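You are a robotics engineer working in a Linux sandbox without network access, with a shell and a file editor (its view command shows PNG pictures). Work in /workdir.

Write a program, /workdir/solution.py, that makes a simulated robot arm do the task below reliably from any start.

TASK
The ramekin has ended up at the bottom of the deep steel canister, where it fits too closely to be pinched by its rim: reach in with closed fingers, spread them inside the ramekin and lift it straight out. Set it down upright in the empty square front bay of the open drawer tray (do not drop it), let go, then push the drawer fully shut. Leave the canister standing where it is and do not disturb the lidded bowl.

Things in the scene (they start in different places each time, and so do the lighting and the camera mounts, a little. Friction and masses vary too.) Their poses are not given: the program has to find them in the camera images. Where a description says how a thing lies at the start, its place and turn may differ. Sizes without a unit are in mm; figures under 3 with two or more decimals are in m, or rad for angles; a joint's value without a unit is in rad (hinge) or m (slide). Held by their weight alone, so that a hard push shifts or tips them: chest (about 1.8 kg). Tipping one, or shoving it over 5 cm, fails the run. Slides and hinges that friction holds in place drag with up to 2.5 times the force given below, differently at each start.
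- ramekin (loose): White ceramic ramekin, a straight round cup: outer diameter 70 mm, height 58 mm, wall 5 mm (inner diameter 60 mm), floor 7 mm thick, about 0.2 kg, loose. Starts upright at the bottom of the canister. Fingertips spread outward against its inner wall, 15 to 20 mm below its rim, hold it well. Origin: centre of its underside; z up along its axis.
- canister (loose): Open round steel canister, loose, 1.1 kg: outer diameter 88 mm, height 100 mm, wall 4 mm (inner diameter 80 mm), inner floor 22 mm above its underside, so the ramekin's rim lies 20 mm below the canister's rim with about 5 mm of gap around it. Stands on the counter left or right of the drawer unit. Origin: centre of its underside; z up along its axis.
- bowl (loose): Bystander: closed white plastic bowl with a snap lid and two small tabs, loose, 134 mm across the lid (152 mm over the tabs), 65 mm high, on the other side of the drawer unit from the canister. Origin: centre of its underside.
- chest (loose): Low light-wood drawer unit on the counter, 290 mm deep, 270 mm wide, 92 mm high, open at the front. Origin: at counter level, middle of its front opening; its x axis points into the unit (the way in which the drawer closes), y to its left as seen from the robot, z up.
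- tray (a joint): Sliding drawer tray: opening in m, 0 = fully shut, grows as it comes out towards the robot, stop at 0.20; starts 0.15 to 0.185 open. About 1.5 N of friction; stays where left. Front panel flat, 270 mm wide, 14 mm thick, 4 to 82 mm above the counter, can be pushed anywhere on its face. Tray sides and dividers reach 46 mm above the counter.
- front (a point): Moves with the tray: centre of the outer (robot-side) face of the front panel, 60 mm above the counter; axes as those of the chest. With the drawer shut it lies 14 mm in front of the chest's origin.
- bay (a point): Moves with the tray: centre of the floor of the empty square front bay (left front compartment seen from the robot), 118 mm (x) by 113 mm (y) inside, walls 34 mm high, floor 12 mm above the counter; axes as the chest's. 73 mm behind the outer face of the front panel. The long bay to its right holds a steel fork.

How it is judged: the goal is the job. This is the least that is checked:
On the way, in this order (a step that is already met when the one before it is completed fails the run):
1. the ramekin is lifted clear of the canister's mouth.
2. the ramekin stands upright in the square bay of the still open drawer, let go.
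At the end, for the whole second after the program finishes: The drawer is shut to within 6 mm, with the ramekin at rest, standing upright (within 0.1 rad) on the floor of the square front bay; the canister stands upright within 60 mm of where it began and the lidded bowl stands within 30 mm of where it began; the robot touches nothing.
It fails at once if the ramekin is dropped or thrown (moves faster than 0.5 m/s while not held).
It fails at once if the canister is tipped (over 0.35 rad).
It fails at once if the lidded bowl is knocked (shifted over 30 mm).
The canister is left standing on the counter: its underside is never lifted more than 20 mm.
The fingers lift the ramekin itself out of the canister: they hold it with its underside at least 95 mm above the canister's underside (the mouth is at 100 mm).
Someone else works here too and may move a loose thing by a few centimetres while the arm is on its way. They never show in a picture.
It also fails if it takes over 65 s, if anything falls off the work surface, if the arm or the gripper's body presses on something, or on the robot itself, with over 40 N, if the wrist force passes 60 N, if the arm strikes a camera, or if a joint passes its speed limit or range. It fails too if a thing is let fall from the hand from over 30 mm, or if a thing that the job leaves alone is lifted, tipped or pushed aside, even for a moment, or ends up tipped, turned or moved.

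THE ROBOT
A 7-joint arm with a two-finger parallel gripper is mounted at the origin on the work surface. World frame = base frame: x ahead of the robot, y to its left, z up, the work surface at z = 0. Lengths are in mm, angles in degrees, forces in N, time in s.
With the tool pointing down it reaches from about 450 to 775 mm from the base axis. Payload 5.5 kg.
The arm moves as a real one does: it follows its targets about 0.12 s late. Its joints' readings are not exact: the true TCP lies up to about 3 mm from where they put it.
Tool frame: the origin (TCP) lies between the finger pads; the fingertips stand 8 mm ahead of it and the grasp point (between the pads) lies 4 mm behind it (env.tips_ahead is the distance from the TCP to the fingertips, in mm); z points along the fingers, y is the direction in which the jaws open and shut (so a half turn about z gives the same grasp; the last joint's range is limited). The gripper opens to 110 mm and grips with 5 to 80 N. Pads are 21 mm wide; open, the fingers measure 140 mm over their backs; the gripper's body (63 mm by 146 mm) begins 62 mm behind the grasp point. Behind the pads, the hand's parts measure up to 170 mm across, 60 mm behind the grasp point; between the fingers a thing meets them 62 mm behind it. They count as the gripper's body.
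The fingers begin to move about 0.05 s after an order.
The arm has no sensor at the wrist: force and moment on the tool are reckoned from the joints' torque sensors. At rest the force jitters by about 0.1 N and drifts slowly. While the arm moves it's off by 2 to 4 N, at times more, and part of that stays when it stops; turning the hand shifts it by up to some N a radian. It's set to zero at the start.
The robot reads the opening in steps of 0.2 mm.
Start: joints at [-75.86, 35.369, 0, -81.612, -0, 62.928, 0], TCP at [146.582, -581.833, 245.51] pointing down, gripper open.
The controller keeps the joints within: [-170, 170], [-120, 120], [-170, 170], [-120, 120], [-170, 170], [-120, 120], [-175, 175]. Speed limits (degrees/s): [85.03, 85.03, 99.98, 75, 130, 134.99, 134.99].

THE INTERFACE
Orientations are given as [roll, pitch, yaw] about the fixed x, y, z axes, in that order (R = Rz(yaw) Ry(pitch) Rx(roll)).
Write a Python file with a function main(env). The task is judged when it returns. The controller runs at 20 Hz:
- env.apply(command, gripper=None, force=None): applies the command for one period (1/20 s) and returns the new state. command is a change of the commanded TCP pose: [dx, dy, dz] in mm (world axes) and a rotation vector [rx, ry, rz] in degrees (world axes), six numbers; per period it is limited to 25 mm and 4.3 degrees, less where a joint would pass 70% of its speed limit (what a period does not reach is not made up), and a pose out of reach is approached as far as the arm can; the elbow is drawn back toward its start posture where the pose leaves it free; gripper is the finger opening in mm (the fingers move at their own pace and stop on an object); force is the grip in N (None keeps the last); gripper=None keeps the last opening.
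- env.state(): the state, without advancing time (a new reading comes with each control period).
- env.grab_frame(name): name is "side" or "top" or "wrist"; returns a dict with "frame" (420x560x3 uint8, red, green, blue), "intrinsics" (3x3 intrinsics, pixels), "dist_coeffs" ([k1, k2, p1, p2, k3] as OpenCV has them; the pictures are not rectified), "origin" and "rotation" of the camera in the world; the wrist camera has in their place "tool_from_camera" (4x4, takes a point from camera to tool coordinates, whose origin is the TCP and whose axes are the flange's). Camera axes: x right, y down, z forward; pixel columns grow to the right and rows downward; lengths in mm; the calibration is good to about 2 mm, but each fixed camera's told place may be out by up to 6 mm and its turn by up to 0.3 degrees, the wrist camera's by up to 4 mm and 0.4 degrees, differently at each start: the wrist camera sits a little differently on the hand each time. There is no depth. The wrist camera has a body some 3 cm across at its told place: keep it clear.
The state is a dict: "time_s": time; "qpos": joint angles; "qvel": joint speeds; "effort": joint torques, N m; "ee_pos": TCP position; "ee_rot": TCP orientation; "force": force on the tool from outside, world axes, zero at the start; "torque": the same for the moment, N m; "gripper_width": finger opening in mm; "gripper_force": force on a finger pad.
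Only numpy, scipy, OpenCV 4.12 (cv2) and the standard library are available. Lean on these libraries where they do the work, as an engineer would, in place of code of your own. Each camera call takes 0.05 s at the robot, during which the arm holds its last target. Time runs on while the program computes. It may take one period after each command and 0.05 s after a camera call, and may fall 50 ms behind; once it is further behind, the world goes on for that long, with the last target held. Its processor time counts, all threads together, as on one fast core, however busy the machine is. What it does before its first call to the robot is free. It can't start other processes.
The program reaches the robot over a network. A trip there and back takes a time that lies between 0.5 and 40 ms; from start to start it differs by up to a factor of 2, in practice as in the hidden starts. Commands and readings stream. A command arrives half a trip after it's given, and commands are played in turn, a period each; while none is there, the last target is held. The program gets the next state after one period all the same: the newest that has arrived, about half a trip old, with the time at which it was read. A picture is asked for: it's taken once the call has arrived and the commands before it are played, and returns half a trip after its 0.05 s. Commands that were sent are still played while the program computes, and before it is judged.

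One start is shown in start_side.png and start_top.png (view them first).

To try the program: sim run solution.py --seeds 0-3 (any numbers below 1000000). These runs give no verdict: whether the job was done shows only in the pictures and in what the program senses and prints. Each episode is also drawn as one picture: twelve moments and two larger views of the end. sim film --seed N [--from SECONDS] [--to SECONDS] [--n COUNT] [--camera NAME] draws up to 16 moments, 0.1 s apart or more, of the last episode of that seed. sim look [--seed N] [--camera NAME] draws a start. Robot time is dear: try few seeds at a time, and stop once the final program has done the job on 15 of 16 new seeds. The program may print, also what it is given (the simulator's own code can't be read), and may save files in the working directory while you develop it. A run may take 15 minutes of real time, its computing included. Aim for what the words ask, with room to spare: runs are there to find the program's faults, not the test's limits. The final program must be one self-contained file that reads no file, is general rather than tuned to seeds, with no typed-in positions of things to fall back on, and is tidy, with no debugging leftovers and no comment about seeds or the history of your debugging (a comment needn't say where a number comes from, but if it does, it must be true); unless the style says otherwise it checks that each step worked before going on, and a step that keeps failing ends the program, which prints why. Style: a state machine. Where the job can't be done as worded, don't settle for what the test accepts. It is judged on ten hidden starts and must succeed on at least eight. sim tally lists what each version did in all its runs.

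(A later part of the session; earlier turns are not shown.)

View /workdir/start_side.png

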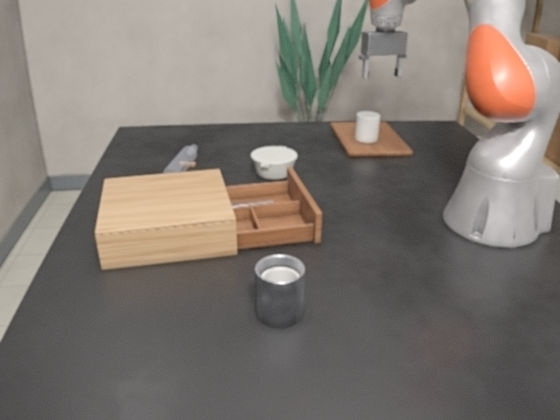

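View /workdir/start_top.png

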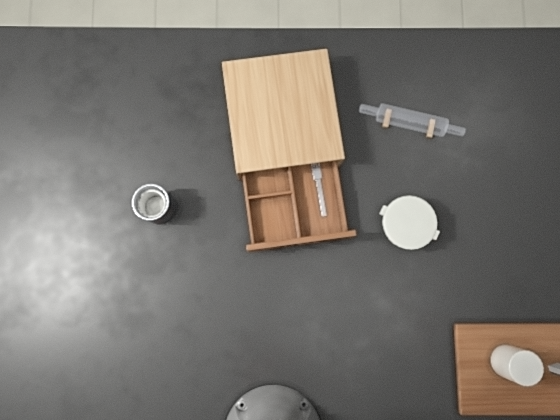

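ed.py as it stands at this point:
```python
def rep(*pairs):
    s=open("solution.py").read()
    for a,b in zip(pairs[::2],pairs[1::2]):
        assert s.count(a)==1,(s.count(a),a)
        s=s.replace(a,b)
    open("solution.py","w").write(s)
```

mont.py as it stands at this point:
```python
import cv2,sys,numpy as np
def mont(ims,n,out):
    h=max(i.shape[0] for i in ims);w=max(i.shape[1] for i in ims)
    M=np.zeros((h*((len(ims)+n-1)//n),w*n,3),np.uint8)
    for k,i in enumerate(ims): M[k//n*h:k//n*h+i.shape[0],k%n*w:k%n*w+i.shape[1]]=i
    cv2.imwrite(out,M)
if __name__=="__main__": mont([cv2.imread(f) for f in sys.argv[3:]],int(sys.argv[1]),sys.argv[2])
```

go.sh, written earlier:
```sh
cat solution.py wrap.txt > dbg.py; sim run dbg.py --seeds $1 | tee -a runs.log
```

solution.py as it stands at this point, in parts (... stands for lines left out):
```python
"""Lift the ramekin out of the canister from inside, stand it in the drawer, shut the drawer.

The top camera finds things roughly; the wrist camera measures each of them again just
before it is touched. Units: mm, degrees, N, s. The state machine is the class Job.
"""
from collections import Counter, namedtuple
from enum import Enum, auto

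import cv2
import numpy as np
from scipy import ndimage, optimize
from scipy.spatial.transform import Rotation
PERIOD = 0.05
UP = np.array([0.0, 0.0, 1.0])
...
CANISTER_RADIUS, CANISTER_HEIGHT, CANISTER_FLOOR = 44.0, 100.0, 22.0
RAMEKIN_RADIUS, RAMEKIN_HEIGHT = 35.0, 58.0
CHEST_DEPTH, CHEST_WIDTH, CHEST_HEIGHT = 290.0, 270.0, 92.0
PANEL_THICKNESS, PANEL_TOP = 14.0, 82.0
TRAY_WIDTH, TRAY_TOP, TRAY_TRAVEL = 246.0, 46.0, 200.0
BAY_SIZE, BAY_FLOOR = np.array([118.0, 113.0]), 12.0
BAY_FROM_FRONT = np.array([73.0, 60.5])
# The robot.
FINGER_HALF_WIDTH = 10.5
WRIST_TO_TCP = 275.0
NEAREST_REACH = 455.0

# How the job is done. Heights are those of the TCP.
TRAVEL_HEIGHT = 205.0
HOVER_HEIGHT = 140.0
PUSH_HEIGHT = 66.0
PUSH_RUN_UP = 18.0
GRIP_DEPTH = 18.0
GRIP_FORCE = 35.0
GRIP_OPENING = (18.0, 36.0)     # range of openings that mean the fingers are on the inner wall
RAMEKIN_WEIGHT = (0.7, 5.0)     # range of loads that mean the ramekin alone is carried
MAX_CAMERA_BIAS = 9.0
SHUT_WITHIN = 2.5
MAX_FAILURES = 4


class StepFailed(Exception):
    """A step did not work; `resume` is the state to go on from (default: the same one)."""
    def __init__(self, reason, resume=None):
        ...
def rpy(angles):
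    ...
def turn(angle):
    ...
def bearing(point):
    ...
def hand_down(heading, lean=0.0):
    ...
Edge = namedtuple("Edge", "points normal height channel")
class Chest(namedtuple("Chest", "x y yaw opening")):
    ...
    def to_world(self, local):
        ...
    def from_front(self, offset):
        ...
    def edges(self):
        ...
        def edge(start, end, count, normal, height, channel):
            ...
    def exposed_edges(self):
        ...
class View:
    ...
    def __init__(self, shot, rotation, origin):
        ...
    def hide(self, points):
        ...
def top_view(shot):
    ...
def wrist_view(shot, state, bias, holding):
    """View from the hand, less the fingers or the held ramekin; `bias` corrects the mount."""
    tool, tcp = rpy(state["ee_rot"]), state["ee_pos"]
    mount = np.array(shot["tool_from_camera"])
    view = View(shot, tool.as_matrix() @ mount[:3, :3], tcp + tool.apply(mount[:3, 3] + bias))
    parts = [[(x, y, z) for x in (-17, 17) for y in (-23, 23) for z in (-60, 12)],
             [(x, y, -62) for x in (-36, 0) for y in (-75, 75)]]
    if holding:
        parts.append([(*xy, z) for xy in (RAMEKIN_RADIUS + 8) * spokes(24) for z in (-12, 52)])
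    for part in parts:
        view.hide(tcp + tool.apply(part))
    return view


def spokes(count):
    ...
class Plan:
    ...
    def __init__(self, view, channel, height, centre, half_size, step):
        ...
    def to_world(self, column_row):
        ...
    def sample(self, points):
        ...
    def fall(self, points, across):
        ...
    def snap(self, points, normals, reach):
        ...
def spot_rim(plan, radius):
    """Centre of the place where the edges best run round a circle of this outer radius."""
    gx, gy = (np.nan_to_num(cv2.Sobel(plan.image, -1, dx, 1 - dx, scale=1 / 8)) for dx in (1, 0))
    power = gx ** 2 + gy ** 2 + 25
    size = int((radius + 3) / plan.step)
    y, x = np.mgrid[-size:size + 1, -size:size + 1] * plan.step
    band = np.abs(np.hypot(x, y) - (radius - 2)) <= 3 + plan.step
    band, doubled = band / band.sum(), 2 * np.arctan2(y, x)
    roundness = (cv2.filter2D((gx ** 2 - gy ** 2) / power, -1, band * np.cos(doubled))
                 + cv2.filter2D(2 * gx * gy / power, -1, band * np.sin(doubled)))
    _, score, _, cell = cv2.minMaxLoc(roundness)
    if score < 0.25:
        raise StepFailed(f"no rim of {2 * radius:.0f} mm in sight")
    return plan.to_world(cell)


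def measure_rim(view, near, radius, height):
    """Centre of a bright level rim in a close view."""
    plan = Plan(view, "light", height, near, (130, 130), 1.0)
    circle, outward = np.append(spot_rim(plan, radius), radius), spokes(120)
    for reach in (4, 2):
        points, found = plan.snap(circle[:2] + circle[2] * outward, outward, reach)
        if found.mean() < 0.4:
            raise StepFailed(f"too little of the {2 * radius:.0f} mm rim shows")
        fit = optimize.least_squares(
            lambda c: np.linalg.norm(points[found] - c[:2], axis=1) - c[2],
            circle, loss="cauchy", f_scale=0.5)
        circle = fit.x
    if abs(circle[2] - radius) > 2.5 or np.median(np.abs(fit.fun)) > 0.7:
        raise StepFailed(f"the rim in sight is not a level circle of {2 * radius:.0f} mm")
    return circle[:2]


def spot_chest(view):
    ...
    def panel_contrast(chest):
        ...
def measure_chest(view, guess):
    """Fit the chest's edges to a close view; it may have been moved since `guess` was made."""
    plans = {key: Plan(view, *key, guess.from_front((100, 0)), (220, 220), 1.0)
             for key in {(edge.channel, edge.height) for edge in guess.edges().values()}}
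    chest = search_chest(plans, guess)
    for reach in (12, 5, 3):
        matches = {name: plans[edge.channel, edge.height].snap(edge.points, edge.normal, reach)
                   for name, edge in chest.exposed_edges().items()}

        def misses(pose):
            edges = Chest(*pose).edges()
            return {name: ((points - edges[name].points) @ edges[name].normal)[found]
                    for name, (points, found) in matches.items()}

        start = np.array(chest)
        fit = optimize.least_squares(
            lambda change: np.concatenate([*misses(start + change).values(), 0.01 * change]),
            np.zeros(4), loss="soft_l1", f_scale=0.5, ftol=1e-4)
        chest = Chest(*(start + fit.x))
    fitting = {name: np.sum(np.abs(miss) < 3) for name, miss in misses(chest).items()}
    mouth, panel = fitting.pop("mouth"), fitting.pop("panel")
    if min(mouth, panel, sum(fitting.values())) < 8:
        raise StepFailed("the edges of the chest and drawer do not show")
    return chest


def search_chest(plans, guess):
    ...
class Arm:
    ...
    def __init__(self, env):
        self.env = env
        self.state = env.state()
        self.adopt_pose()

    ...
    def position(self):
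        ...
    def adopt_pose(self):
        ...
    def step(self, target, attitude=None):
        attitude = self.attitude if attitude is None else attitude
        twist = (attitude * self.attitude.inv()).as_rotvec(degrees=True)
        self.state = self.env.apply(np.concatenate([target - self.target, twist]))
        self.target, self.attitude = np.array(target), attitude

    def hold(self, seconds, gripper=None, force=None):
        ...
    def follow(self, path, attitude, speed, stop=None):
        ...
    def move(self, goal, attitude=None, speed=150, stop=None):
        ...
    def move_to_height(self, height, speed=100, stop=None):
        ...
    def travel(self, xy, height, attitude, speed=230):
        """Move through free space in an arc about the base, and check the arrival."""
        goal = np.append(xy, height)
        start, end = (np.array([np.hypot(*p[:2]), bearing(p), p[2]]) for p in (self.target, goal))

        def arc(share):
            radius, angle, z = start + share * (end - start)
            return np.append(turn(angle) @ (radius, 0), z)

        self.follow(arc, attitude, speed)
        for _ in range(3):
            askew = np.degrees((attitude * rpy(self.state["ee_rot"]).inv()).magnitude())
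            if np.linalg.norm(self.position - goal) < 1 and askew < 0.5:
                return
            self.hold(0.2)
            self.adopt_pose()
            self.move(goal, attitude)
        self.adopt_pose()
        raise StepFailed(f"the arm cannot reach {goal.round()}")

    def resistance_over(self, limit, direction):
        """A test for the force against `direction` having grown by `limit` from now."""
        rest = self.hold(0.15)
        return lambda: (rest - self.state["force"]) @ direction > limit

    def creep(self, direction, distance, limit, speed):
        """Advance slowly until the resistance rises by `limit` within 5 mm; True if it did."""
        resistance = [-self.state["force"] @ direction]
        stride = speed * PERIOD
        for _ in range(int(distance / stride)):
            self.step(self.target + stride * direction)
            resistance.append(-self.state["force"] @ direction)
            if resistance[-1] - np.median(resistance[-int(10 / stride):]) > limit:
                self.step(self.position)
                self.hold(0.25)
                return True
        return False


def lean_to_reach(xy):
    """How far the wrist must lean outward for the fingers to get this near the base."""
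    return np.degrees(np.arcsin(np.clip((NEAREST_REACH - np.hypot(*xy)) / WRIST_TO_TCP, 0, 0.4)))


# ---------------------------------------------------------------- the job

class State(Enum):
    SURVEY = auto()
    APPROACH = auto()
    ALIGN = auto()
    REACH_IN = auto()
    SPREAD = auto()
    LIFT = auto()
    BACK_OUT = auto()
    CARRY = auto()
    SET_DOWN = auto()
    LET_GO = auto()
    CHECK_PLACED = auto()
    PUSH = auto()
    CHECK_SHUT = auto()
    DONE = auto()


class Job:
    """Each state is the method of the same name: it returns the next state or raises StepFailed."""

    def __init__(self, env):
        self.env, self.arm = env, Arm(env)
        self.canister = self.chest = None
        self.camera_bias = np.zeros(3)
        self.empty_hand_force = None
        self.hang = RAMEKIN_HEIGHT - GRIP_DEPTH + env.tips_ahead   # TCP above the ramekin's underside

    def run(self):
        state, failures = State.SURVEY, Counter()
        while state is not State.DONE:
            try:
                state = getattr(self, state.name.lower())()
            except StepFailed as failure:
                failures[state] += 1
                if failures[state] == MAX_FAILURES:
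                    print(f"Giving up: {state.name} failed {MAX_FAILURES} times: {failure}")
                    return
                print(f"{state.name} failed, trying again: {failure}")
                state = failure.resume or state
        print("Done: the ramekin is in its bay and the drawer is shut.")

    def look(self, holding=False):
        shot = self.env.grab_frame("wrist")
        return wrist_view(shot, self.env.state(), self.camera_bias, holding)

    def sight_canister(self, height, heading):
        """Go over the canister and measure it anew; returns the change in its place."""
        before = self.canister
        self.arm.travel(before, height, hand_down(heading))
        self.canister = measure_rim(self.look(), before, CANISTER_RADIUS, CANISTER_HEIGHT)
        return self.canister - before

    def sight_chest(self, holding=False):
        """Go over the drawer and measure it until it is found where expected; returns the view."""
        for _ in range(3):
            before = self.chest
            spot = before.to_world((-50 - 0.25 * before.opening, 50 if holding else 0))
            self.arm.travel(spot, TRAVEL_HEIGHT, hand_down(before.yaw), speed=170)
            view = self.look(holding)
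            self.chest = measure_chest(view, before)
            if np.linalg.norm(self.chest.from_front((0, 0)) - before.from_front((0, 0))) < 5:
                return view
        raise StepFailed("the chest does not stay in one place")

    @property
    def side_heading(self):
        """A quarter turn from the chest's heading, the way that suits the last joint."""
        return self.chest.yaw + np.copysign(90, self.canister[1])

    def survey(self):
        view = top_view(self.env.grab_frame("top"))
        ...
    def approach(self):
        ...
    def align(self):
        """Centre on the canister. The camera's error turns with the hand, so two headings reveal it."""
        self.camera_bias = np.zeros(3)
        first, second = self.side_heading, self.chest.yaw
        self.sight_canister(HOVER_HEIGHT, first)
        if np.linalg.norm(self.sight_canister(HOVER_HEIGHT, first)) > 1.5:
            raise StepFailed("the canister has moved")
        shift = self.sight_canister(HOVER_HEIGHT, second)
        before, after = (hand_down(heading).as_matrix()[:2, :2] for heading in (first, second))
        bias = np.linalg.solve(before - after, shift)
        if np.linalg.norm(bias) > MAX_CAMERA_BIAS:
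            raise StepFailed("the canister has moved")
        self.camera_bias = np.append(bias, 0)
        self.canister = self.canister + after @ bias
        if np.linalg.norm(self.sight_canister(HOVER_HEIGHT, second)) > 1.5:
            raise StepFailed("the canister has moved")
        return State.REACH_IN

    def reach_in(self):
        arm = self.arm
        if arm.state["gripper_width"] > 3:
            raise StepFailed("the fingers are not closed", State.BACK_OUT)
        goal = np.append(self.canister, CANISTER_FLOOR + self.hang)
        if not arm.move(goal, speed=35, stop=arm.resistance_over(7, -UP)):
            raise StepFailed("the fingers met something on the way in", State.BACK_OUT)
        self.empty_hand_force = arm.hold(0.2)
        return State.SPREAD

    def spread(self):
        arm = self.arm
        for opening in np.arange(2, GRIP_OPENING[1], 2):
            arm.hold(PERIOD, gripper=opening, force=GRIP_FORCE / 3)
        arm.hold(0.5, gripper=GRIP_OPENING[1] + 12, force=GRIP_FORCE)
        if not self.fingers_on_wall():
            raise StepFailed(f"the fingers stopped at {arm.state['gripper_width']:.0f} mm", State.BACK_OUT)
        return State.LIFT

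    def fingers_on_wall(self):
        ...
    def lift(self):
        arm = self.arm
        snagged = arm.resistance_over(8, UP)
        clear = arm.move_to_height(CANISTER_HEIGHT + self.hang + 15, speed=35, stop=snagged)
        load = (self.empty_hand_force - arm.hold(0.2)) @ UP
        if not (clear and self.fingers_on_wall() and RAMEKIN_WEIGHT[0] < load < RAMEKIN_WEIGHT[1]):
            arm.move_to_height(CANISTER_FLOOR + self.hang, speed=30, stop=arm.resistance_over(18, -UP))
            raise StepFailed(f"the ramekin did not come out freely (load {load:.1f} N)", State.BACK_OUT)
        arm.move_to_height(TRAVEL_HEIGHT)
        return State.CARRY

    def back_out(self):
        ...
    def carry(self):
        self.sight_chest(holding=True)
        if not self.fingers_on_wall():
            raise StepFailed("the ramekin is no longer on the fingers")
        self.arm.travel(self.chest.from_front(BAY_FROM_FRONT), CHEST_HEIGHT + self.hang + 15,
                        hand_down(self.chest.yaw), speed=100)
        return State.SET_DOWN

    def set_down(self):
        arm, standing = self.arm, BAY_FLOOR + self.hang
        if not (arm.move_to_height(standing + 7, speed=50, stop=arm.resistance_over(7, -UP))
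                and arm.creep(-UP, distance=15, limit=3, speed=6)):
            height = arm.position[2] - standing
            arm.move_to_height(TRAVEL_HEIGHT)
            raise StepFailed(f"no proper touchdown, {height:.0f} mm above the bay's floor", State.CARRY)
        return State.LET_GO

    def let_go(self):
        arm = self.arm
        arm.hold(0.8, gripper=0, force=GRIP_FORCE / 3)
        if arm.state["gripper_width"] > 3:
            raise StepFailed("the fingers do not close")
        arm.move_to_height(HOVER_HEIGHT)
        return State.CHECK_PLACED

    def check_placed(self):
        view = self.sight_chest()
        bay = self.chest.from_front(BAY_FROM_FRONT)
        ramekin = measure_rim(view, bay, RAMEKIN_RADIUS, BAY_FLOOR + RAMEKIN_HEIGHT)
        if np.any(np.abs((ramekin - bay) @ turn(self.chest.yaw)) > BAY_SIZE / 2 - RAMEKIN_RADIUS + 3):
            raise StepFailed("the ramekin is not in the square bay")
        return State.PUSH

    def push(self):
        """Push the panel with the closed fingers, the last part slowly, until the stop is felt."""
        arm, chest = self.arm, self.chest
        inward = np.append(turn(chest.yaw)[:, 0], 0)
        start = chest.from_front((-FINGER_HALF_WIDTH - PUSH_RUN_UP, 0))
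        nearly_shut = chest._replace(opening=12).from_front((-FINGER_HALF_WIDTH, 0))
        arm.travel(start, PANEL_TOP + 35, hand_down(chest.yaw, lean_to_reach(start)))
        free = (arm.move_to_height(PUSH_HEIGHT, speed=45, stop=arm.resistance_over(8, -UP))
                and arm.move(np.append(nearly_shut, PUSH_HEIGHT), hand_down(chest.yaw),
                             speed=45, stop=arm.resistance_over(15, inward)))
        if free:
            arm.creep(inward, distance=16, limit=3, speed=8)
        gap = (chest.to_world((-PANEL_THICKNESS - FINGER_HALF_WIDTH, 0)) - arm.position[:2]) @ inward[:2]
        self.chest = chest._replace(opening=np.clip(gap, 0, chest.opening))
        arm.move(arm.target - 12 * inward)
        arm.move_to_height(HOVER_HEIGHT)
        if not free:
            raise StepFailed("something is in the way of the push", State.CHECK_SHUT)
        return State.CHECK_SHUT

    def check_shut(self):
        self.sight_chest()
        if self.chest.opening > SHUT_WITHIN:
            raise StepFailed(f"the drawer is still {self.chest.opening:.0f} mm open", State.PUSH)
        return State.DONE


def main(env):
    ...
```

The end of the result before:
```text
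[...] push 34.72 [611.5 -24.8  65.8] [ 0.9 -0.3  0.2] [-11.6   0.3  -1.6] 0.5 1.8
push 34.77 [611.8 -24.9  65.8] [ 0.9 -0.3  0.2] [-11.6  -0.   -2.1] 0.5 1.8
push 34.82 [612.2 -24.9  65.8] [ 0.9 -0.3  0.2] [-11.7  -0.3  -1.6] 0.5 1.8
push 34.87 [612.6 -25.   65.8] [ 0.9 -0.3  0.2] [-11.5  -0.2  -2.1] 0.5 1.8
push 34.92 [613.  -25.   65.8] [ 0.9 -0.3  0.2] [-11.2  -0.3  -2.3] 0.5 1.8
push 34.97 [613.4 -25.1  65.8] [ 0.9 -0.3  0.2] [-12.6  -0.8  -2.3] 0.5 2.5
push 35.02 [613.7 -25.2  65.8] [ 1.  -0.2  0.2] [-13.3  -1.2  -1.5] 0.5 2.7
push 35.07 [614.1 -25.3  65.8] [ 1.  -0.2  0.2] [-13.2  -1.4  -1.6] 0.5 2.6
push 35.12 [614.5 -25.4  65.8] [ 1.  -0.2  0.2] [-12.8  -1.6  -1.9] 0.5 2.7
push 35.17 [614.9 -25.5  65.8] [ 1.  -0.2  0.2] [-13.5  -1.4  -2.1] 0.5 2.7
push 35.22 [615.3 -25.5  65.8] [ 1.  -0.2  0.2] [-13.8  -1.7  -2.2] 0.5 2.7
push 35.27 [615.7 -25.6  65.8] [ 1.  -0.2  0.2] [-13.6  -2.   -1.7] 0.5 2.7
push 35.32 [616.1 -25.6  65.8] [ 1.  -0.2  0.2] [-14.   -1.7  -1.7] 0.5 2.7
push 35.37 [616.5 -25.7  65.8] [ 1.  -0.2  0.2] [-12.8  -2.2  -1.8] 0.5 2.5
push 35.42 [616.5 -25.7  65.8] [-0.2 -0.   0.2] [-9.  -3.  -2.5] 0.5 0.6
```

```bash
cd /workdir; python3 - <<'E'
from ed import rep
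s=open("solution.py").read()
old=s[s.index("    def creep("):s.index("def lean_to_reach")]
rep(old,'''    def creep(self, direction, distance, stop):
        """Advance slowly and evenly until stop() is true; returns whether it came to that."""
        stride = CREEP_SPEED * PERIOD
        for _ in range(int(distance / stride)):
            self.step(self.target + stride * direction)
            if stop():
                self.step(self.position)
                self.hold(0.25)
                return True
        return False


''',
"from collections import Counter, namedtuple","from collections import Counter, deque, namedtuple",
"RAMEKIN_WEIGHT = (0.7, 5.0)     # range of loads that mean the ramekin alone is carried\n","SNAG_FORCE = 10.0               # less than the weight of the canister and ramekin together\nCREEP_SPEED = 6.0\n",
"HOVER_HEIGHT = 140.0\n","HOVER_HEIGHT = 140.0\nLAST_LOOK_HEIGHT = 120.0\n",
"self.sight_canister(HOVER_HEIGHT, second)) > 1.5","self.sight_canister(LAST_LOOK_HEIGHT, second)) > 2",
"self.sight_canister(HOVER_HEIGHT, first)) > 1.5","self.sight_canister(HOVER_HEIGHT, first)) > 2",
"speed=35, stop=arm.resistance_over(7, -UP)","speed=22, stop=arm.resistance_over(9, -UP)",
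"        self.empty_hand_force = arm.hold(0.2)\n","",
"        self.empty_hand_force = None\n","        self.drawer_drag = 0.0\n",
"        self.state = env.state()\n","        self.state = env.state()\n        self.recent_pad_forces = deque(maxlen=30)\n",
"        self.target, self.attitude = np.array(target), attitude\n","        self.target, self.attitude = np.array(target), attitude\n        self.recent_pad_forces.append(self.state[\"gripper_force\"])\n",
"arm.resistance_over(8, UP)","arm.resistance_over(SNAG_FORCE, UP)",
"        load = (self.empty_hand_force - arm.hold(0.2)) @ UP\n","",
" and RAMEKIN_WEIGHT[0] < load < RAMEKIN_WEIGHT[1]","",
'f"the ramekin did not come out freely (load {load:.1f} N)"','"the ramekin did not come out freely"',
"speed=50, stop=arm.resistance_over(7, -UP)","speed=45, stop=arm.resistance_over(9, -UP)",
"arm.creep(-UP, distance=15, limit=3, speed=6)","arm.creep(-UP, 15, stop=arm.resistance_over(5, -UP))",
"stop=arm.resistance_over(8, -UP)","stop=arm.resistance_over(9, -UP)",
"            arm.creep(inward, distance=16, limit=3, speed=8)\n",'''            # The chest slides almost as easily as the drawer: only the pads feel the difference.
            self.drawer_drag = max(self.drawer_drag, np.median(arm.recent_pad_forces))
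            arm.creep(inward, 12, stop=lambda: arm.state["gripper_force"] > self.drawer_drag + 0.5)
''',"_replace(opening=12)","_replace(opening=8)")
E
cat > st.py <<'E'
import pickle,sys,re,numpy as np
from mont import mont
import cv2
np.set_printoptions(precision=1,suppress=True,linewidth=200)
keys=re.findall(r"key (\d+)",open("runs.log").read())[-int(sys.argv[1]):]
ims=[]
for k in keys:
    log,sh=pickle.load(open(f"data/run_{k}.pkl","rb"))
    g=lambda n,f:np.array([s[f] for m,s,t in log if m==n])
    try:
        p=g("push","gripper_force");L=g("lift","force")[:,2];R=g("reach_in","force")[:,2];S=g("set_down","force")[:,2]
        print(k,"drag %.1f stop %.1f"%(2*np.median(p[p>0.2]),2*p[p>0.2][-15:].max()),"lift %.1f reach %.1f down %.1f creep noise %.1f"%((L[0]-L[:60]).max(),(R-R[0]).max(),(S-S[0])[:45].max(),(S[52:62]-S[50]).max()),"width",g("lift","gripper_width")[[0]],g("set_down","gripper_width")[[-1]])
    except Exception as e: print(k,e)
    for n in ("align","carry","check_placed","check_shut","end"):
        f=[x[1]["frame"] for x in sh if x[0]==n]
        ims.append(cv2.resize(f[-1][...,::-1],(336,252),interpolation=3) if f else np.zeros((252,336,3),np.uint8))
mont(ims,5,"m.png")
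E
sh go.sh 1-6; python3 st.py 6
```

View /workdir/m.png

```text
seed 1: ran (42.33 s, 0.41 s of it while the program computed)
  peaks (forces smoothed over 0.04 s; joint_speed as a share of its limit): {'wrist_N': 7.93, 'joint_speed': 0.58}
  printed:
    0.2 survey [552. 386.] [695.6 124.8   7.1 164. ]
    5.9 approach [555.4 380.9]
    11.1 align [558.8 378.8] [-1.5 -3.3  0. ]
    13.8 reach_in [558.8 378.7  70. ] [2.3 7.6 1. ] 0.5
    15.2 spread [558.8 378.7  70. ] [2.3 7.4 1.4] 26.9
    19.1 lift [558.7 378.7 204.9] [ 1.8  5.1 -2.6] 26.9
    22.4 carry [703.4 116.1   6.7 160.6]
    26.7 set_down [595.4 164.3  59.7] [2.7 6.6 2.5] 26.9
    28.6 let_go [595.3 164.3 140. ] [ 2.1  5.9 -0.5] 0.5
    29.8 check_placed [703.7 116.1   6.9 161.1]
    39.9 push [703.7 116.1   6.9   1.7]
    41.0 check_shut [703.9 116.1   6.9   0.4]
    Done: the ramekin is in its bay and the drawer is shut.
    key 637747
seed 2: ran (39.68 s, 0.33 s of it while the program computed)
  peaks (forces smoothed over 0.04 s; joint_speed as a share of its limit): {'wrist_N': 6.97, 'joint_speed': 0.5}
  printed:
    0.2 survey [ 468. -262.] [662.2   1.4  -6.4 176. ]
    2.6 approach [ 461.7 -263.3]
    7.9 align [ 463.8 -264.2] [-2.3  0.   0. ]
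    10.7 reach_in [ 463.8 -264.2   70. ] [-0.   0.6 -0.6] 0.5
    12.0 spread [ 463.8 -264.2   70. ] [-0.2  0.6 -0.4] 27.6
    15.9 lift [ 463.8 -264.2  204.9] [-1.   2.2 -2.9] 27.6
    19.4 carry [656.2  -0.7  -7.3 168.6]
    23.6 set_down [555.2  73.2  60. ] [-1.3  0.5  4.6] 27.6
    25.5 let_go [555.1  73.2 140. ] [-0.9  1.4 -1.4] 0.5
    26.7 check_placed [656.7  -1.4  -7.2 169.8]
    37.3 push [656.7  -1.4  -7.2   0.3]
    38.3 check_shut [657.5  -1.6  -7.1   0.1]
    Done: the ramekin is in its bay and the drawer is shut.
    key 752041
seed 3: ran (40.33 s, 0.4 s of it while the program computed)
  peaks (forces smoothed over 0.04 s; joint_speed as a share of its limit): {'wrist_N': 9.36, 'joint_speed': 0.53}
  printed:
    0.2 survey [ 572. -356.] [676.8  72.2   1.1 158. ]
    2.7 approach [ 573.8 -352.8]
    7.7 align [ 572.9 -353.6] [ 0.  -0.7  0. ]
    10.5 reach_in [ 572.9 -353.6   70. ] [-2.4 -0.8 -0.5] 0.5
    11.8 spread [ 572.9 -353.6   70. ] [-2.3 -0.7 -1.3] 27.6
    15.8 lift [ 572.9 -353.6  204.9] [-0.6 -0.2 -3.4] 27.6
    20.6 carry [677.7  74.5   0.8 153.2]
    24.8 set_down [582.9 133.7  59.8] [-2.4 -0.5  2.8] 27.6
    26.8 let_go [582.8 133.7 140. ] [-1.3 -0.2 -2.2] 0.5
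    27.9 check_placed [678.2  74.7   0.9 153.5]
    37.9 push [678.2  74.7   0.9   1.4]
    39.0 check_shut [678.5  74.7   0.8   0.3]
    Done: the ramekin is in its bay and the drawer is shut.
    key 882338
seed 4: ran (25.41 s, 0.51 s of it while the program computed)
  peaks (forces smoothed over 0.04 s; joint_speed as a share of its limit): {'wrist_N': 3.64, 'joint_speed': 0.47}
  printed:
    0.2 survey [448. 394.] [692.5 -66.6  -7.  174. ]
    5.9 approach [452.6 398.3]
    10.6 align [451.5 396.4] [ 2.6 -0.4  0. ]
    13.3 reach_in [451.5 396.4  70. ] [ 4.5 -0.3  1.4] 0.5
    14.7 spread [451.5 396.4  70. ] [ 4.8 -0.5  1.2] 26.6
    18.6 lift [451.5 396.4 204.9] [ 4.9 -1.3 -2.8] 26.6
    22.4 carry [699.9 -64.3  -7.1 167.9]
    CARRY failed, trying again: the edges of the chest and drawer do not show
    23.0 carry [699.9 -64.3  -7.1 167.9]
    CARRY failed, trying again: the edges of the chest and drawer do not show
    23.5 carry [699.9 -64.3  -7.1 167.9]
    CARRY failed, trying again: the edges of the chest and drawer do not show
    24.1 carry [699.9 -64.3  -7.1 167.9]
    Giving up: CARRY failed 4 times: the edges of the chest and drawer do not show
    key 648308
seed 5: ran (42.88 s, 0.41 s of it while the program computed)
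  peaks (forces smoothed over 0.04 s; joint_speed as a share of its limit): {'wrist_N': 9.48, 'joint_speed': 0.53}
  printed:
    0.2 survey [466. 412.] [693.5  18.9  -3.6 156. ]
    6.0 approach [469.4 416.9]
    10.8 align [466.2 414.5] [4.2 0.5 0. ]
    13.5 reach_in [466.2 414.5  70. ] [-0.9 -4.1 -0. ] 0.5
    14.9 spread [466.2 414.5  70. ] [-1.1 -4.6  0. ] 27.8
    18.8 lift [466.1 414.5 204.9] [-1.7 -3.5 -2. ] 27.8
    23.0 carry [696.   18.6  -4.3 149.7]
    27.2 set_down [610.2  85.9  60. ] [-0.9 -2.7  2.4] 27.8
    29.1 let_go [610.1  85.9 140. ] [-1.7 -3.2 -1. ] 0.5
    30.3 check_placed [696.5  17.6  -4.1 149.8]
    40.5 push [696.5  17.6  -4.1   0. ]
    41.5 check_shut [697.1  18.   -4.1   0. ]
    Done: the ramekin is in its bay and the drawer is shut.
    key 737280
seed 6: ran (23.12 s, 0.38 s of it while the program computed)
  peaks (forces smoothed over 0.04 s; joint_speed as a share of its limit): {'wrist_N': 3.14, 'joint_speed': 0.48}
  printed:
    0.2 survey [438. 316.] [649.9  74.9  -1.7 186. ]
    5.4 approach [442.9 320.8]
    10.3 align [443.2 321.5] [-1.   0.4  0. ]
    13.0 reach_in [443.2 321.5  70. ] [-5.2 -2.1  0.5] 0.5
    14.4 spread [443.2 321.5  70. ] [-5.1 -2.4  0.7] 27.1
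    18.3 lift [443.2 321.4 204.9] [-6.  -1.  -1.2] 27.1
    20.1 carry [649.9  74.9  -1.7 186. ]
    CARRY failed, trying again: the edges of the chest and drawer do not show
    20.7 carry [649.9  74.9  -1.7 186. ]
    CARRY failed, trying again: the edges of the chest and drawer do not show
    21.2 carry [649.9  74.9  -1.7 186. ]
    CARRY failed, trying again: the edges of the chest and drawer do not show
    21.8 carry [649.9  74.9  -1.7 186. ]
    Giving up: CARRY failed 4 times: the edges of the chest and drawer do not show
    key 8946
seed 1 drawn, picture: /workdir/pics/film_21_1.png
seed 2 drawn, picture: /workdir/pics/film_21_2.png
seed 3 drawn, picture: /workdir/pics/film_21_3.png
seed 4 drawn, picture: /workdir/pics/film_21_4.png
seed 5 drawn, picture: /workdir/pics/film_21_5.png
seed 6 drawn, picture: /workdir/pics/film_21_6.png
6 run
637747 drag 2.5 stop 5.0 lift 5.1 reach 1.7 down 1.1 creep noise 0.6 width [26.9] [26.9]
752041 drag 3.0 stop 5.5 lift 3.6 reach 2.1 down 0.7 creep noise 0.7 width [27.6] [27.6]
882338 drag 2.1 stop 6.4 lift 4.7 reach 1.7 down 2.6 creep noise 0.3 width [27.6] [27.6]
648308 too many indices for array: array is 1-dimensional, but 2 were indexed
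737280 drag 2.7 stop 5.9 lift 4.0 reach 1.6 down 1.6 creep noise 0.6 width [27.8] [27.8]
8946 too many indices for array: array is 1-dimensional, but 2 were indexed
```

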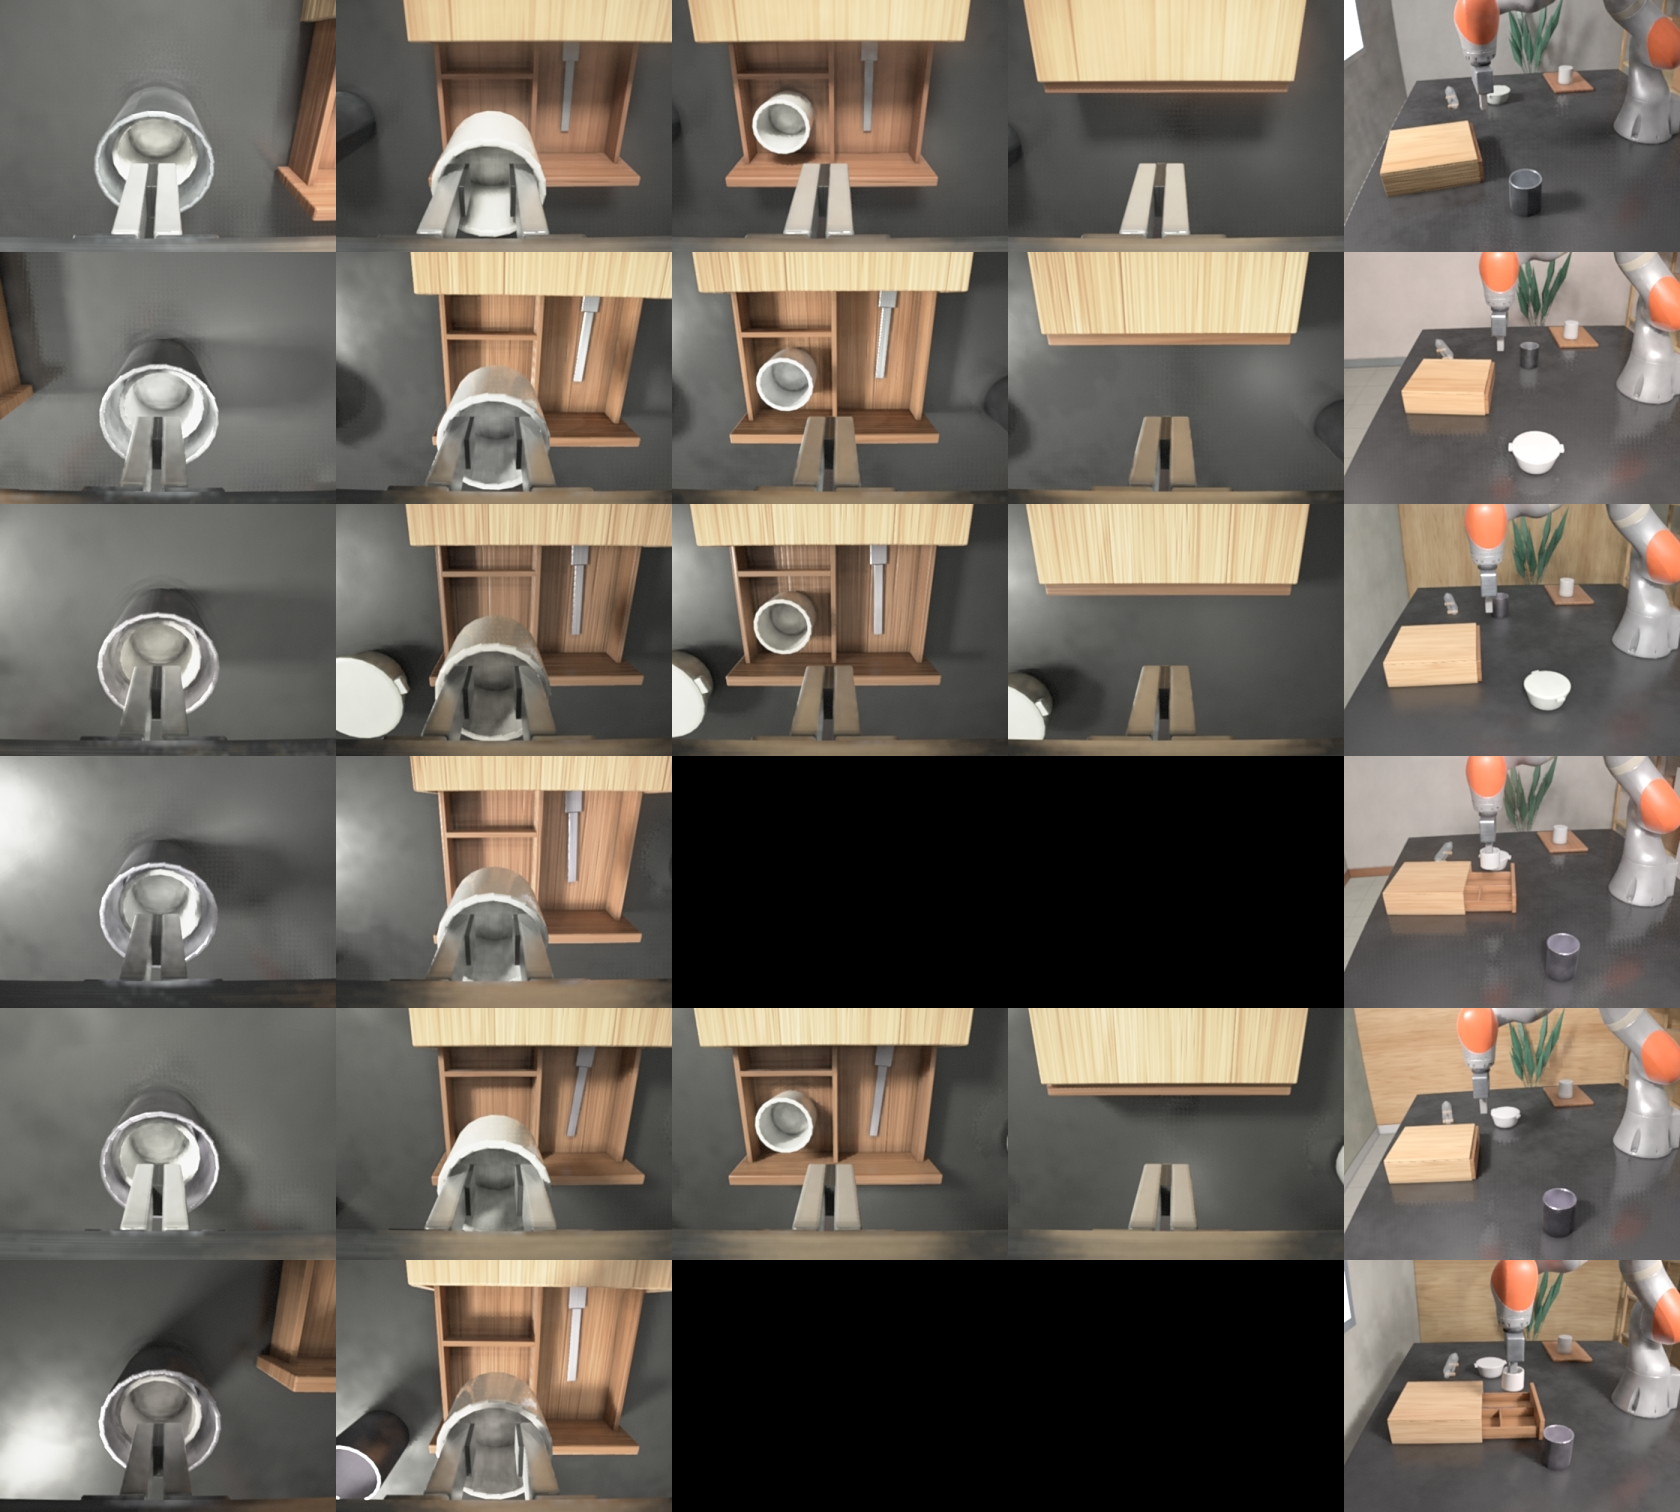

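```bash
cd /workdir; cat > t4.py <<'E'
from solution import *
import pickle
from mont import mont
ims=[]
for k in (648308,8946):
    _,sh=pickle.load(open(f"data/run_{k}.pkl","rb"))
    n,f,s,b,g=[x for x in sh if x[0]=="carry"][-1]
    v=wrist_view(f,s,b,True); im=f["frame"][...,::-1].copy(); im[np.isnan(v.channels["light"]),0]=255
    for e in Chest(*g).edges().values():
        P=np.c_[e.points,np.full(len(e.points),e.height)]
        for p in cv2.projectPoints((P-v.origin)@v.rotation,np.zeros(3),np.zeros(3),v.K,v.distortion)[0][:,0]: cv2.circle(im,(int(p[0]),int(p[1])),1,(0,0,255),-1)
    ims.append(cv2.resize(im,None,fx=1.5,fy=1.5))
mont(ims,2,"m.png")
E
python3 t4.py
```

View /workdir/m.png

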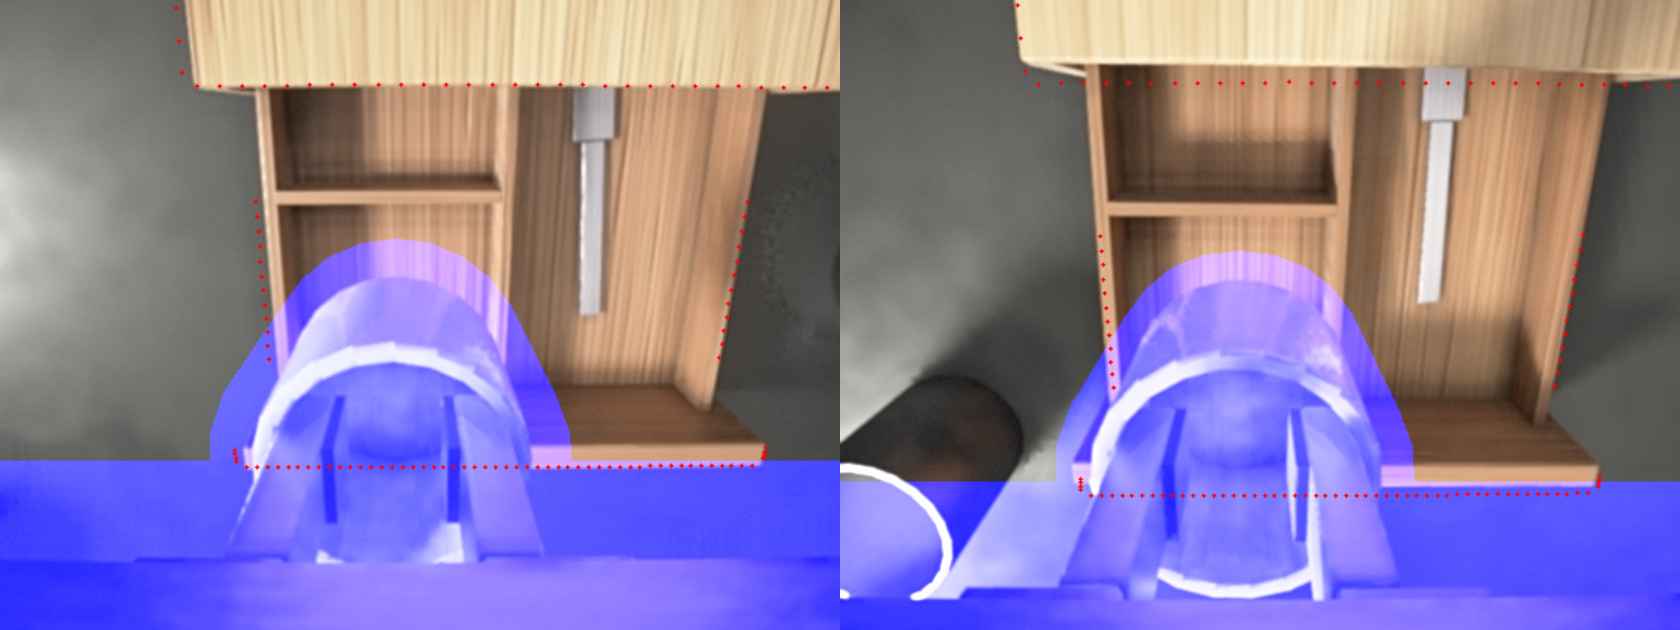

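```bash
cd /workdir; python3 - <<'E'
from ed import rep
rep("(x, y, -62) for x in (-36, 0)","(x, y, -66) for x in (-31, 0)",
"HOVER_HEIGHT = 140.0\n","DRAWER_LOOK_HEIGHT = 230.0\nHOVER_HEIGHT = 140.0\n",
'''    """Fit the chest's edges to a close view; it may have been moved since `guess` was made."""''',
'''    """Fit the chest's edges to a close view; it may have been moved since `guess` was made.

    Returns the fit and whether enough edges showed for it to be relied on.
    """''',
'''        raise StepFailed("the edges of the chest and drawer do not show")
    return chest
''','''        return chest._replace(opening=guess.opening), False
    return chest, True
''',
"self.arm.travel(spot, TRAVEL_HEIGHT,","self.arm.travel(spot, DRAWER_LOOK_HEIGHT,",
'''            self.chest = measure_chest(view, before)
            if np.linalg.norm(self.chest.from_front((0, 0)) - before.from_front((0, 0))) < 5:
                return view
        raise StepFailed("the chest does not stay in one place")
''','''            self.chest, reliable = measure_chest(view, before)
            if reliable and np.linalg.norm(self.chest.from_front((0, 0)) - before.from_front((0, 0))) < 5:
                return view
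        self.chest = last_known
        raise StepFailed("the edges of the chest and drawer cannot be pinned down")
''',
'''        for _ in range(3):
            before = self.chest''','''        last_known = self.chest
        for _ in range(3):
            before = self.chest''',
'''    @property
    def side_heading(self):
        """A quarter turn from the chest's heading, the way that suits the last joint."""
        return self.chest.yaw + np.copysign(90, self.canister[1])

''','',
'''        first, second = self.side_heading, self.chest.yaw
''','''        side = np.copysign(1, self.canister[1])
        second = self.chest.yaw + side * 12 * self.failures[State.ALIGN]   # a retry gets fresh views
        first = second + side * 90
''',
"        state, failures = State.SURVEY, Counter()\n","        state = State.SURVEY\n",
"                failures[state] += 1\n                if failures[state]","                self.failures[state] += 1\n                if self.failures[state]",
"        self.drawer_drag = 0.0\n","        self.drawer_drag = 0.0\n        self.failures = Counter()\n",
"arm.creep(inward, 12,","arm.creep(inward, 15,",
'''        if not self.fingers_on_wall():
            raise StepFailed("the ramekin is no''','''        if not self.fingers_on_wall():
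            raise StepFailed("the ramekin is no''')
E
cat > t5.py <<'E'
import pickle,glob,numpy as np
src=open("solution.py").read()
src=src.replace("    if score < 0.25:","    M.append(score)\n    if score < 0.25:").replace("    if abs(circle[2] - radius) > ","    M.extend([found.mean(),circle[2]-radius,np.median(np.abs(fit.fun))])\n    if abs(circle[2] - radius) > ").replace("    if min(mouth, panel","    M.extend([mouth,panel,sum(fitting.values())])\n    if min(mouth, panel")
M=[];exec(src)
np.set_printoptions(precision=2,suppress=True,linewidth=200)
R={};rng=np.random.default_rng(0)
for p in glob.glob("data/run_*"):
    for n,f,s,b,g in pickle.load(open(p,"rb"))[1]:
        M.clear()
        try:
            if n in("approach","align"): measure_rim(wrist_view(f,s,b,False),s["ee_pos"][:2],44,100)
            elif n=="survey": spot_rim(Plan(top_view(f), "light", CANISTER_HEIGHT, (530, 0), (290, 620), 2.0),44)
            elif n!="end":
                v=wrist_view(f,s,b,n=="carry");c2,_=measure_chest(v,Chest(*(g+rng.uniform(-1,1,4)*(40,40,8,4))));M.clear();c,ok=measure_chest(v,Chest(*g));M.append(np.abs(np.subtract(c,c2)).max())
                if n=="check_placed":
                    bay=c.from_front(BAY_FROM_FRONT);M.append(np.linalg.norm(measure_rim(v,bay,35,70)-bay))
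        except StepFailed as e: print(p,n,e,M);continue
        if M:R.setdefault(n,[]).append(list(M))
for n,r in R.items(): print(n,len(r),np.min(r,0),np.max(r,0))
E
python3 t5.py; sh go.sh 4 | grep -v -E "reach_in|spread|lift|let_go"; sh go.sh 6| grep -v -E "reach_in|spread|lift|let_go"; sh go.sh 10-11| grep -v -E "reach_in|spread|lift|let_go"; python3 st.py 4
```

```text
survey 7 [0.76] [0.84]
approach 7 [ 0.48  0.69 -1.18  0.23] [0.6  0.76 0.26 0.26]
align 28 [ 0.42  0.62 -1.64  0.2 ] [0.51 0.68 0.2  0.26]
carry 17 [26.   17.   16.    0.01] [29.   21.   31.    0.05]
check_placed 5 [30.   26.   38.    0.01  0.68  0.88 -0.35  0.03  0.87] [30.   28.   38.    0.08  0.81  1.    0.18  0.24  4.57]
check_shut 5 [30.   50.   20.    0.01] [30.   50.   22.    0.03]
seed 4: ran (44.27 s, 0.42 s of it while the program computed)
  peaks (forces smoothed over 0.04 s; joint_speed as a share of its limit): {'wrist_N': 8.74, 'joint_speed': 0.56}
  printed:
    0.2 survey [448. 394.] [692.5 -66.6  -7.  174. ]
    5.9 approach [452.6 398.3]
    10.6 align [451.5 396.5] [ 2.6 -0.4  0. ]
    23.5 carry [699.9 -64.2  -7.1 168. ]
    27.7 set_down [599.2   9.3  60. ] [4.1 0.7 5.1] 26.6
    30.9 check_placed [699.7 -67.4  -6.9 168.3]
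    41.8 push [699.7 -67.4  -6.9   0. ]
    42.9 check_shut [700.9 -66.8  -7.1  -0.1]
    Done: the ramekin is in its bay and the drawer is shut.
    key 648308
seed 4 drawn, picture: /workdir/pics/film_22_4.png
1 run
seed 6: ran (42.69 s, 0.4 s of it while the program computed)
  peaks (forces smoothed over 0.04 s; joint_speed as a share of its limit): {'wrist_N': 6.58, 'joint_speed': 0.5}
  printed:
    0.2 survey [438. 316.] [649.9  74.9  -1.7 186. ]
    5.4 approach [442.9 320.8]
    10.3 align [443.2 321.5] [-1.   0.4  0. ]
    21.9 carry [656.1  75.6  -2.3 185.4]
    26.1 set_down [532.2 141.1  59.9] [-6.1 -1.2  3.9] 27.1
    29.3 check_placed [656.3  75.7  -2.4 185.3]
    40.2 push [656.3  75.7  -2.4   1.2]
    41.3 check_shut [657.   75.3  -2.3   0.3]
    Done: the ramekin is in its bay and the drawer is shut.
    key 8946
seed 6 drawn, picture: /workdir/pics/film_23_6.png
1 run
seed 10: ran (40.68 s, 0.39 s of it while the program computed)
  peaks (forces smoothed over 0.04 s; joint_speed as a share of its limit): {'wrist_N': 7.98, 'joint_speed': 0.5}
  printed:
    0.2 survey [ 586. -394.] [ 620.6 -119.2   -5.7  168. ]
    2.7 approach [ 590.5 -393.5]
    7.8 align [ 589.6 -397.3] [-1.3 -3.3  0. ]
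    20.1 carry [ 623.4 -118.4   -6.1  165.2]
    24.4 set_down [524.3 -46.9  59.4] [-0.1 -2.8  3.6] 27.6
    27.5 check_placed [ 623.7 -120.    -6.   165.9]
    38.2 push [ 623.7 -120.    -6.     0. ]
    39.3 check_shut [ 624.6 -120.    -6.     0.1]
    Done: the ramekin is in its bay and the drawer is shut.
    key 5815
seed 11: ran (40.57 s, 0.42 s of it while the program computed)
  peaks (forces smoothed over 0.04 s; joint_speed as a share of its limit): {'wrist_N': 8.96, 'joint_speed': 0.47}
  printed:
    0.2 survey [ 384. -394.] [623.6  46.2  -7.4 158. ]
    1.9 approach [ 388.4 -393.8]
    6.8 align [ 390.9 -394.5] [-2.2  0.8  0. ]
    20.4 carry [631.6  45.2  -8.2 154. ]
    24.6 set_down [546.2 118.6  60. ] [0.7 0.9 4.8] 27.1
    27.8 check_placed [632.   44.2  -8.1 153.8]
    38.1 push [632.   44.2  -8.1   0. ]
    39.2 check_shut [632.8  44.2  -8.    0.1]
    Done: the ramekin is in its bay and the drawer is shut.
    key 707363
seed 10 drawn, picture: /workdir/pics/film_25_10.png
seed 11 drawn, picture: /workdir/pics/film_25_11.png
2 run
648308 drag 3.1 stop 7.5 lift 5.2 reach 0.5 down 0.5 creep noise 0.3 width [26.6] [26.6]
8946 drag 3.6 stop 5.5 lift 3.7 reach 1.4 down 1.4 creep noise 1.3 width [27.1] [27.1]
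5815 drag 2.5 stop 4.6 lift 4.0 reach 1.7 down 1.5 creep noise 0.3 width [27.6] [27.6]
707363 drag 2.4 stop 5.7 lift 5.9 reach 1.3 down 3.2 creep noise 0.2 width [27.1] [27.1]
```

```bash
cd /workdir; python3 - <<'E'
from ed import rep
rep("abs(circle[2] - radius) > 2.5","abs(circle[2] - radius) > 3.2")
E
cat > inj.txt <<'E'

_sv,_sc,_sp,_cr=Job.survey,Job.sight_canister,Job.spread,Arm.creep
N=Counter()
def sv(s):
    r=_sv(s); s.canister=s.canister+(35,-30); s.chest=Chest(*np.add(s.chest,(38,-25,5,0))); return r
def sc(s,*a):
    N["sc"]+=1
    if N["sc"]==5: s.canister=s.canister+(30,20)
    return _sc(s,*a)
def sp(s):
    r=_sp(s); N["sp"]+=1
    if N["sp"]==1 and s.canister[1]<0: raise StepFailed("injected",State.BACK_OUT)
    return r
def cr(s,d,dist,stop):
    N["cr"]+=1
    return _cr(s,d,1 if N["cr"]==2 and N["sp"]==1 else dist,stop)
Job.survey,Job.sight_canister,Job.spread,Arm.creep=sv,sc,sp,cr
E
cat solution.py wrap.txt inj.txt > inj.py; sim run inj.py --seeds 8-9 | tee -a runs.log
```

```text
seed 8: ran (56.16 s, 0.57 s of it while the program computed)
  peaks (forces smoothed over 0.04 s; joint_speed as a share of its limit): {'wrist_N': 6.17, 'joint_speed': 0.6}
  printed:
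    0.2 survey [477. 198.] [753.9 -18.8   9.3 186. ]
    4.7 approach [441.8 235.3]
    10.3 align [472.2 253.8] [-0.8 -1.6  0. ]
    ALIGN failed, trying again: no rim of 88 mm in sight
    16.6 align [442.1 233.8] [-0.8 -1.6  0. ]
    19.4 reach_in [442.1 233.8  70. ] [7.4 3.2 0.2] 0.5
    20.7 spread [442.1 233.8  70. ] [ 7.5  3.3 -0.1] 27.3
    24.7 lift [442.  233.7 204.9] [ 9.4  2.7 -1.8] 27.3
    29.1 carry [717.3   6.5   3.9 180.1]
    33.2 set_down [592.4  58.7  60.2] [6.7 1.  1.7] 27.3
    35.1 let_go [592.3  58.7 140. ] [ 8.2  1.1 -0.3] 0.5
    36.4 check_placed [717.8   6.5   3.9 180. ]
    45.7 push [717.8   6.5   3.9   7.9]
    46.8 check_shut [717.8   7.1   3.9   6.7]
    CHECK_SHUT failed, trying again: the drawer is still 7 mm open
    53.6 push [717.8   7.1   3.9   0.8]
    54.8 check_shut [718.4   7.1   3.9   0.2]
    Done: the ramekin is in its bay and the drawer is shut.
    key 957276
seed 9: ran (59.88 s, 0.41 s of it while the program computed)
  peaks (forces smoothed over 0.04 s; joint_speed as a share of its limit): {'wrist_N': 6.06, 'joint_speed': 0.58}
  printed:
    0.2 survey [ 499. -354.] [739.2  24.8   9.2 180. ]
    2.4 approach [ 459.4 -329.9]
    7.3 align [ 489.5 -308.9] [0.2 1.1 0. ]
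    ALIGN failed, trying again: no rim of 88 mm in sight
    13.7 align [ 459.2 -328.9] [0.3 1.  0. ]
    16.4 reach_in [ 459.1 -328.8   70. ] [-2.1  3.  -0.3] 0.5
    17.8 spread [ 459.1 -328.9   70. ] [-2.3  2.6 -0.3] 26.6
    SPREAD failed, trying again: injected
    20.3 back_out [ 459.2 -328.9  205. ] [-2.   3.3 -2.3] 0.5
    21.3 approach [ 459.6 -329.2]
    26.4 align [ 459.2 -328.8] [0.3 1.1 0. ]
    29.1 reach_in [ 459.2 -328.8   70. ] [-1.8  2.9 -1.2] 0.5
    30.4 spread [ 459.2 -328.8   70. ] [-2.2  3.  -0.9] 26.6
    34.4 lift [ 459.2 -328.8  204.9] [-1.   2.8 -5.2] 26.6
    39.5 carry [697.4  46.1   3.9 174.6]
    43.7 set_down [577.9  98.6  60. ] [-1.5  2.7  1.1] 26.6
    45.7 let_go [577.8  98.6 140. ] [-0.7  2.3 -1.1] 0.5
    46.9 check_placed [697.8  45.8   3.9 174.8]
    57.4 push [697.8  45.8   3.9   2. ]
    58.5 check_shut [698.   46.2   3.9   0.2]
    Done: the ramekin is in its bay and the drawer is shut.
    key 741406
seed 8 drawn, picture: /workdir/pics/film_27_8.png
seed 9 drawn, picture: /workdir/pics/film_27_9.png
2 run
```

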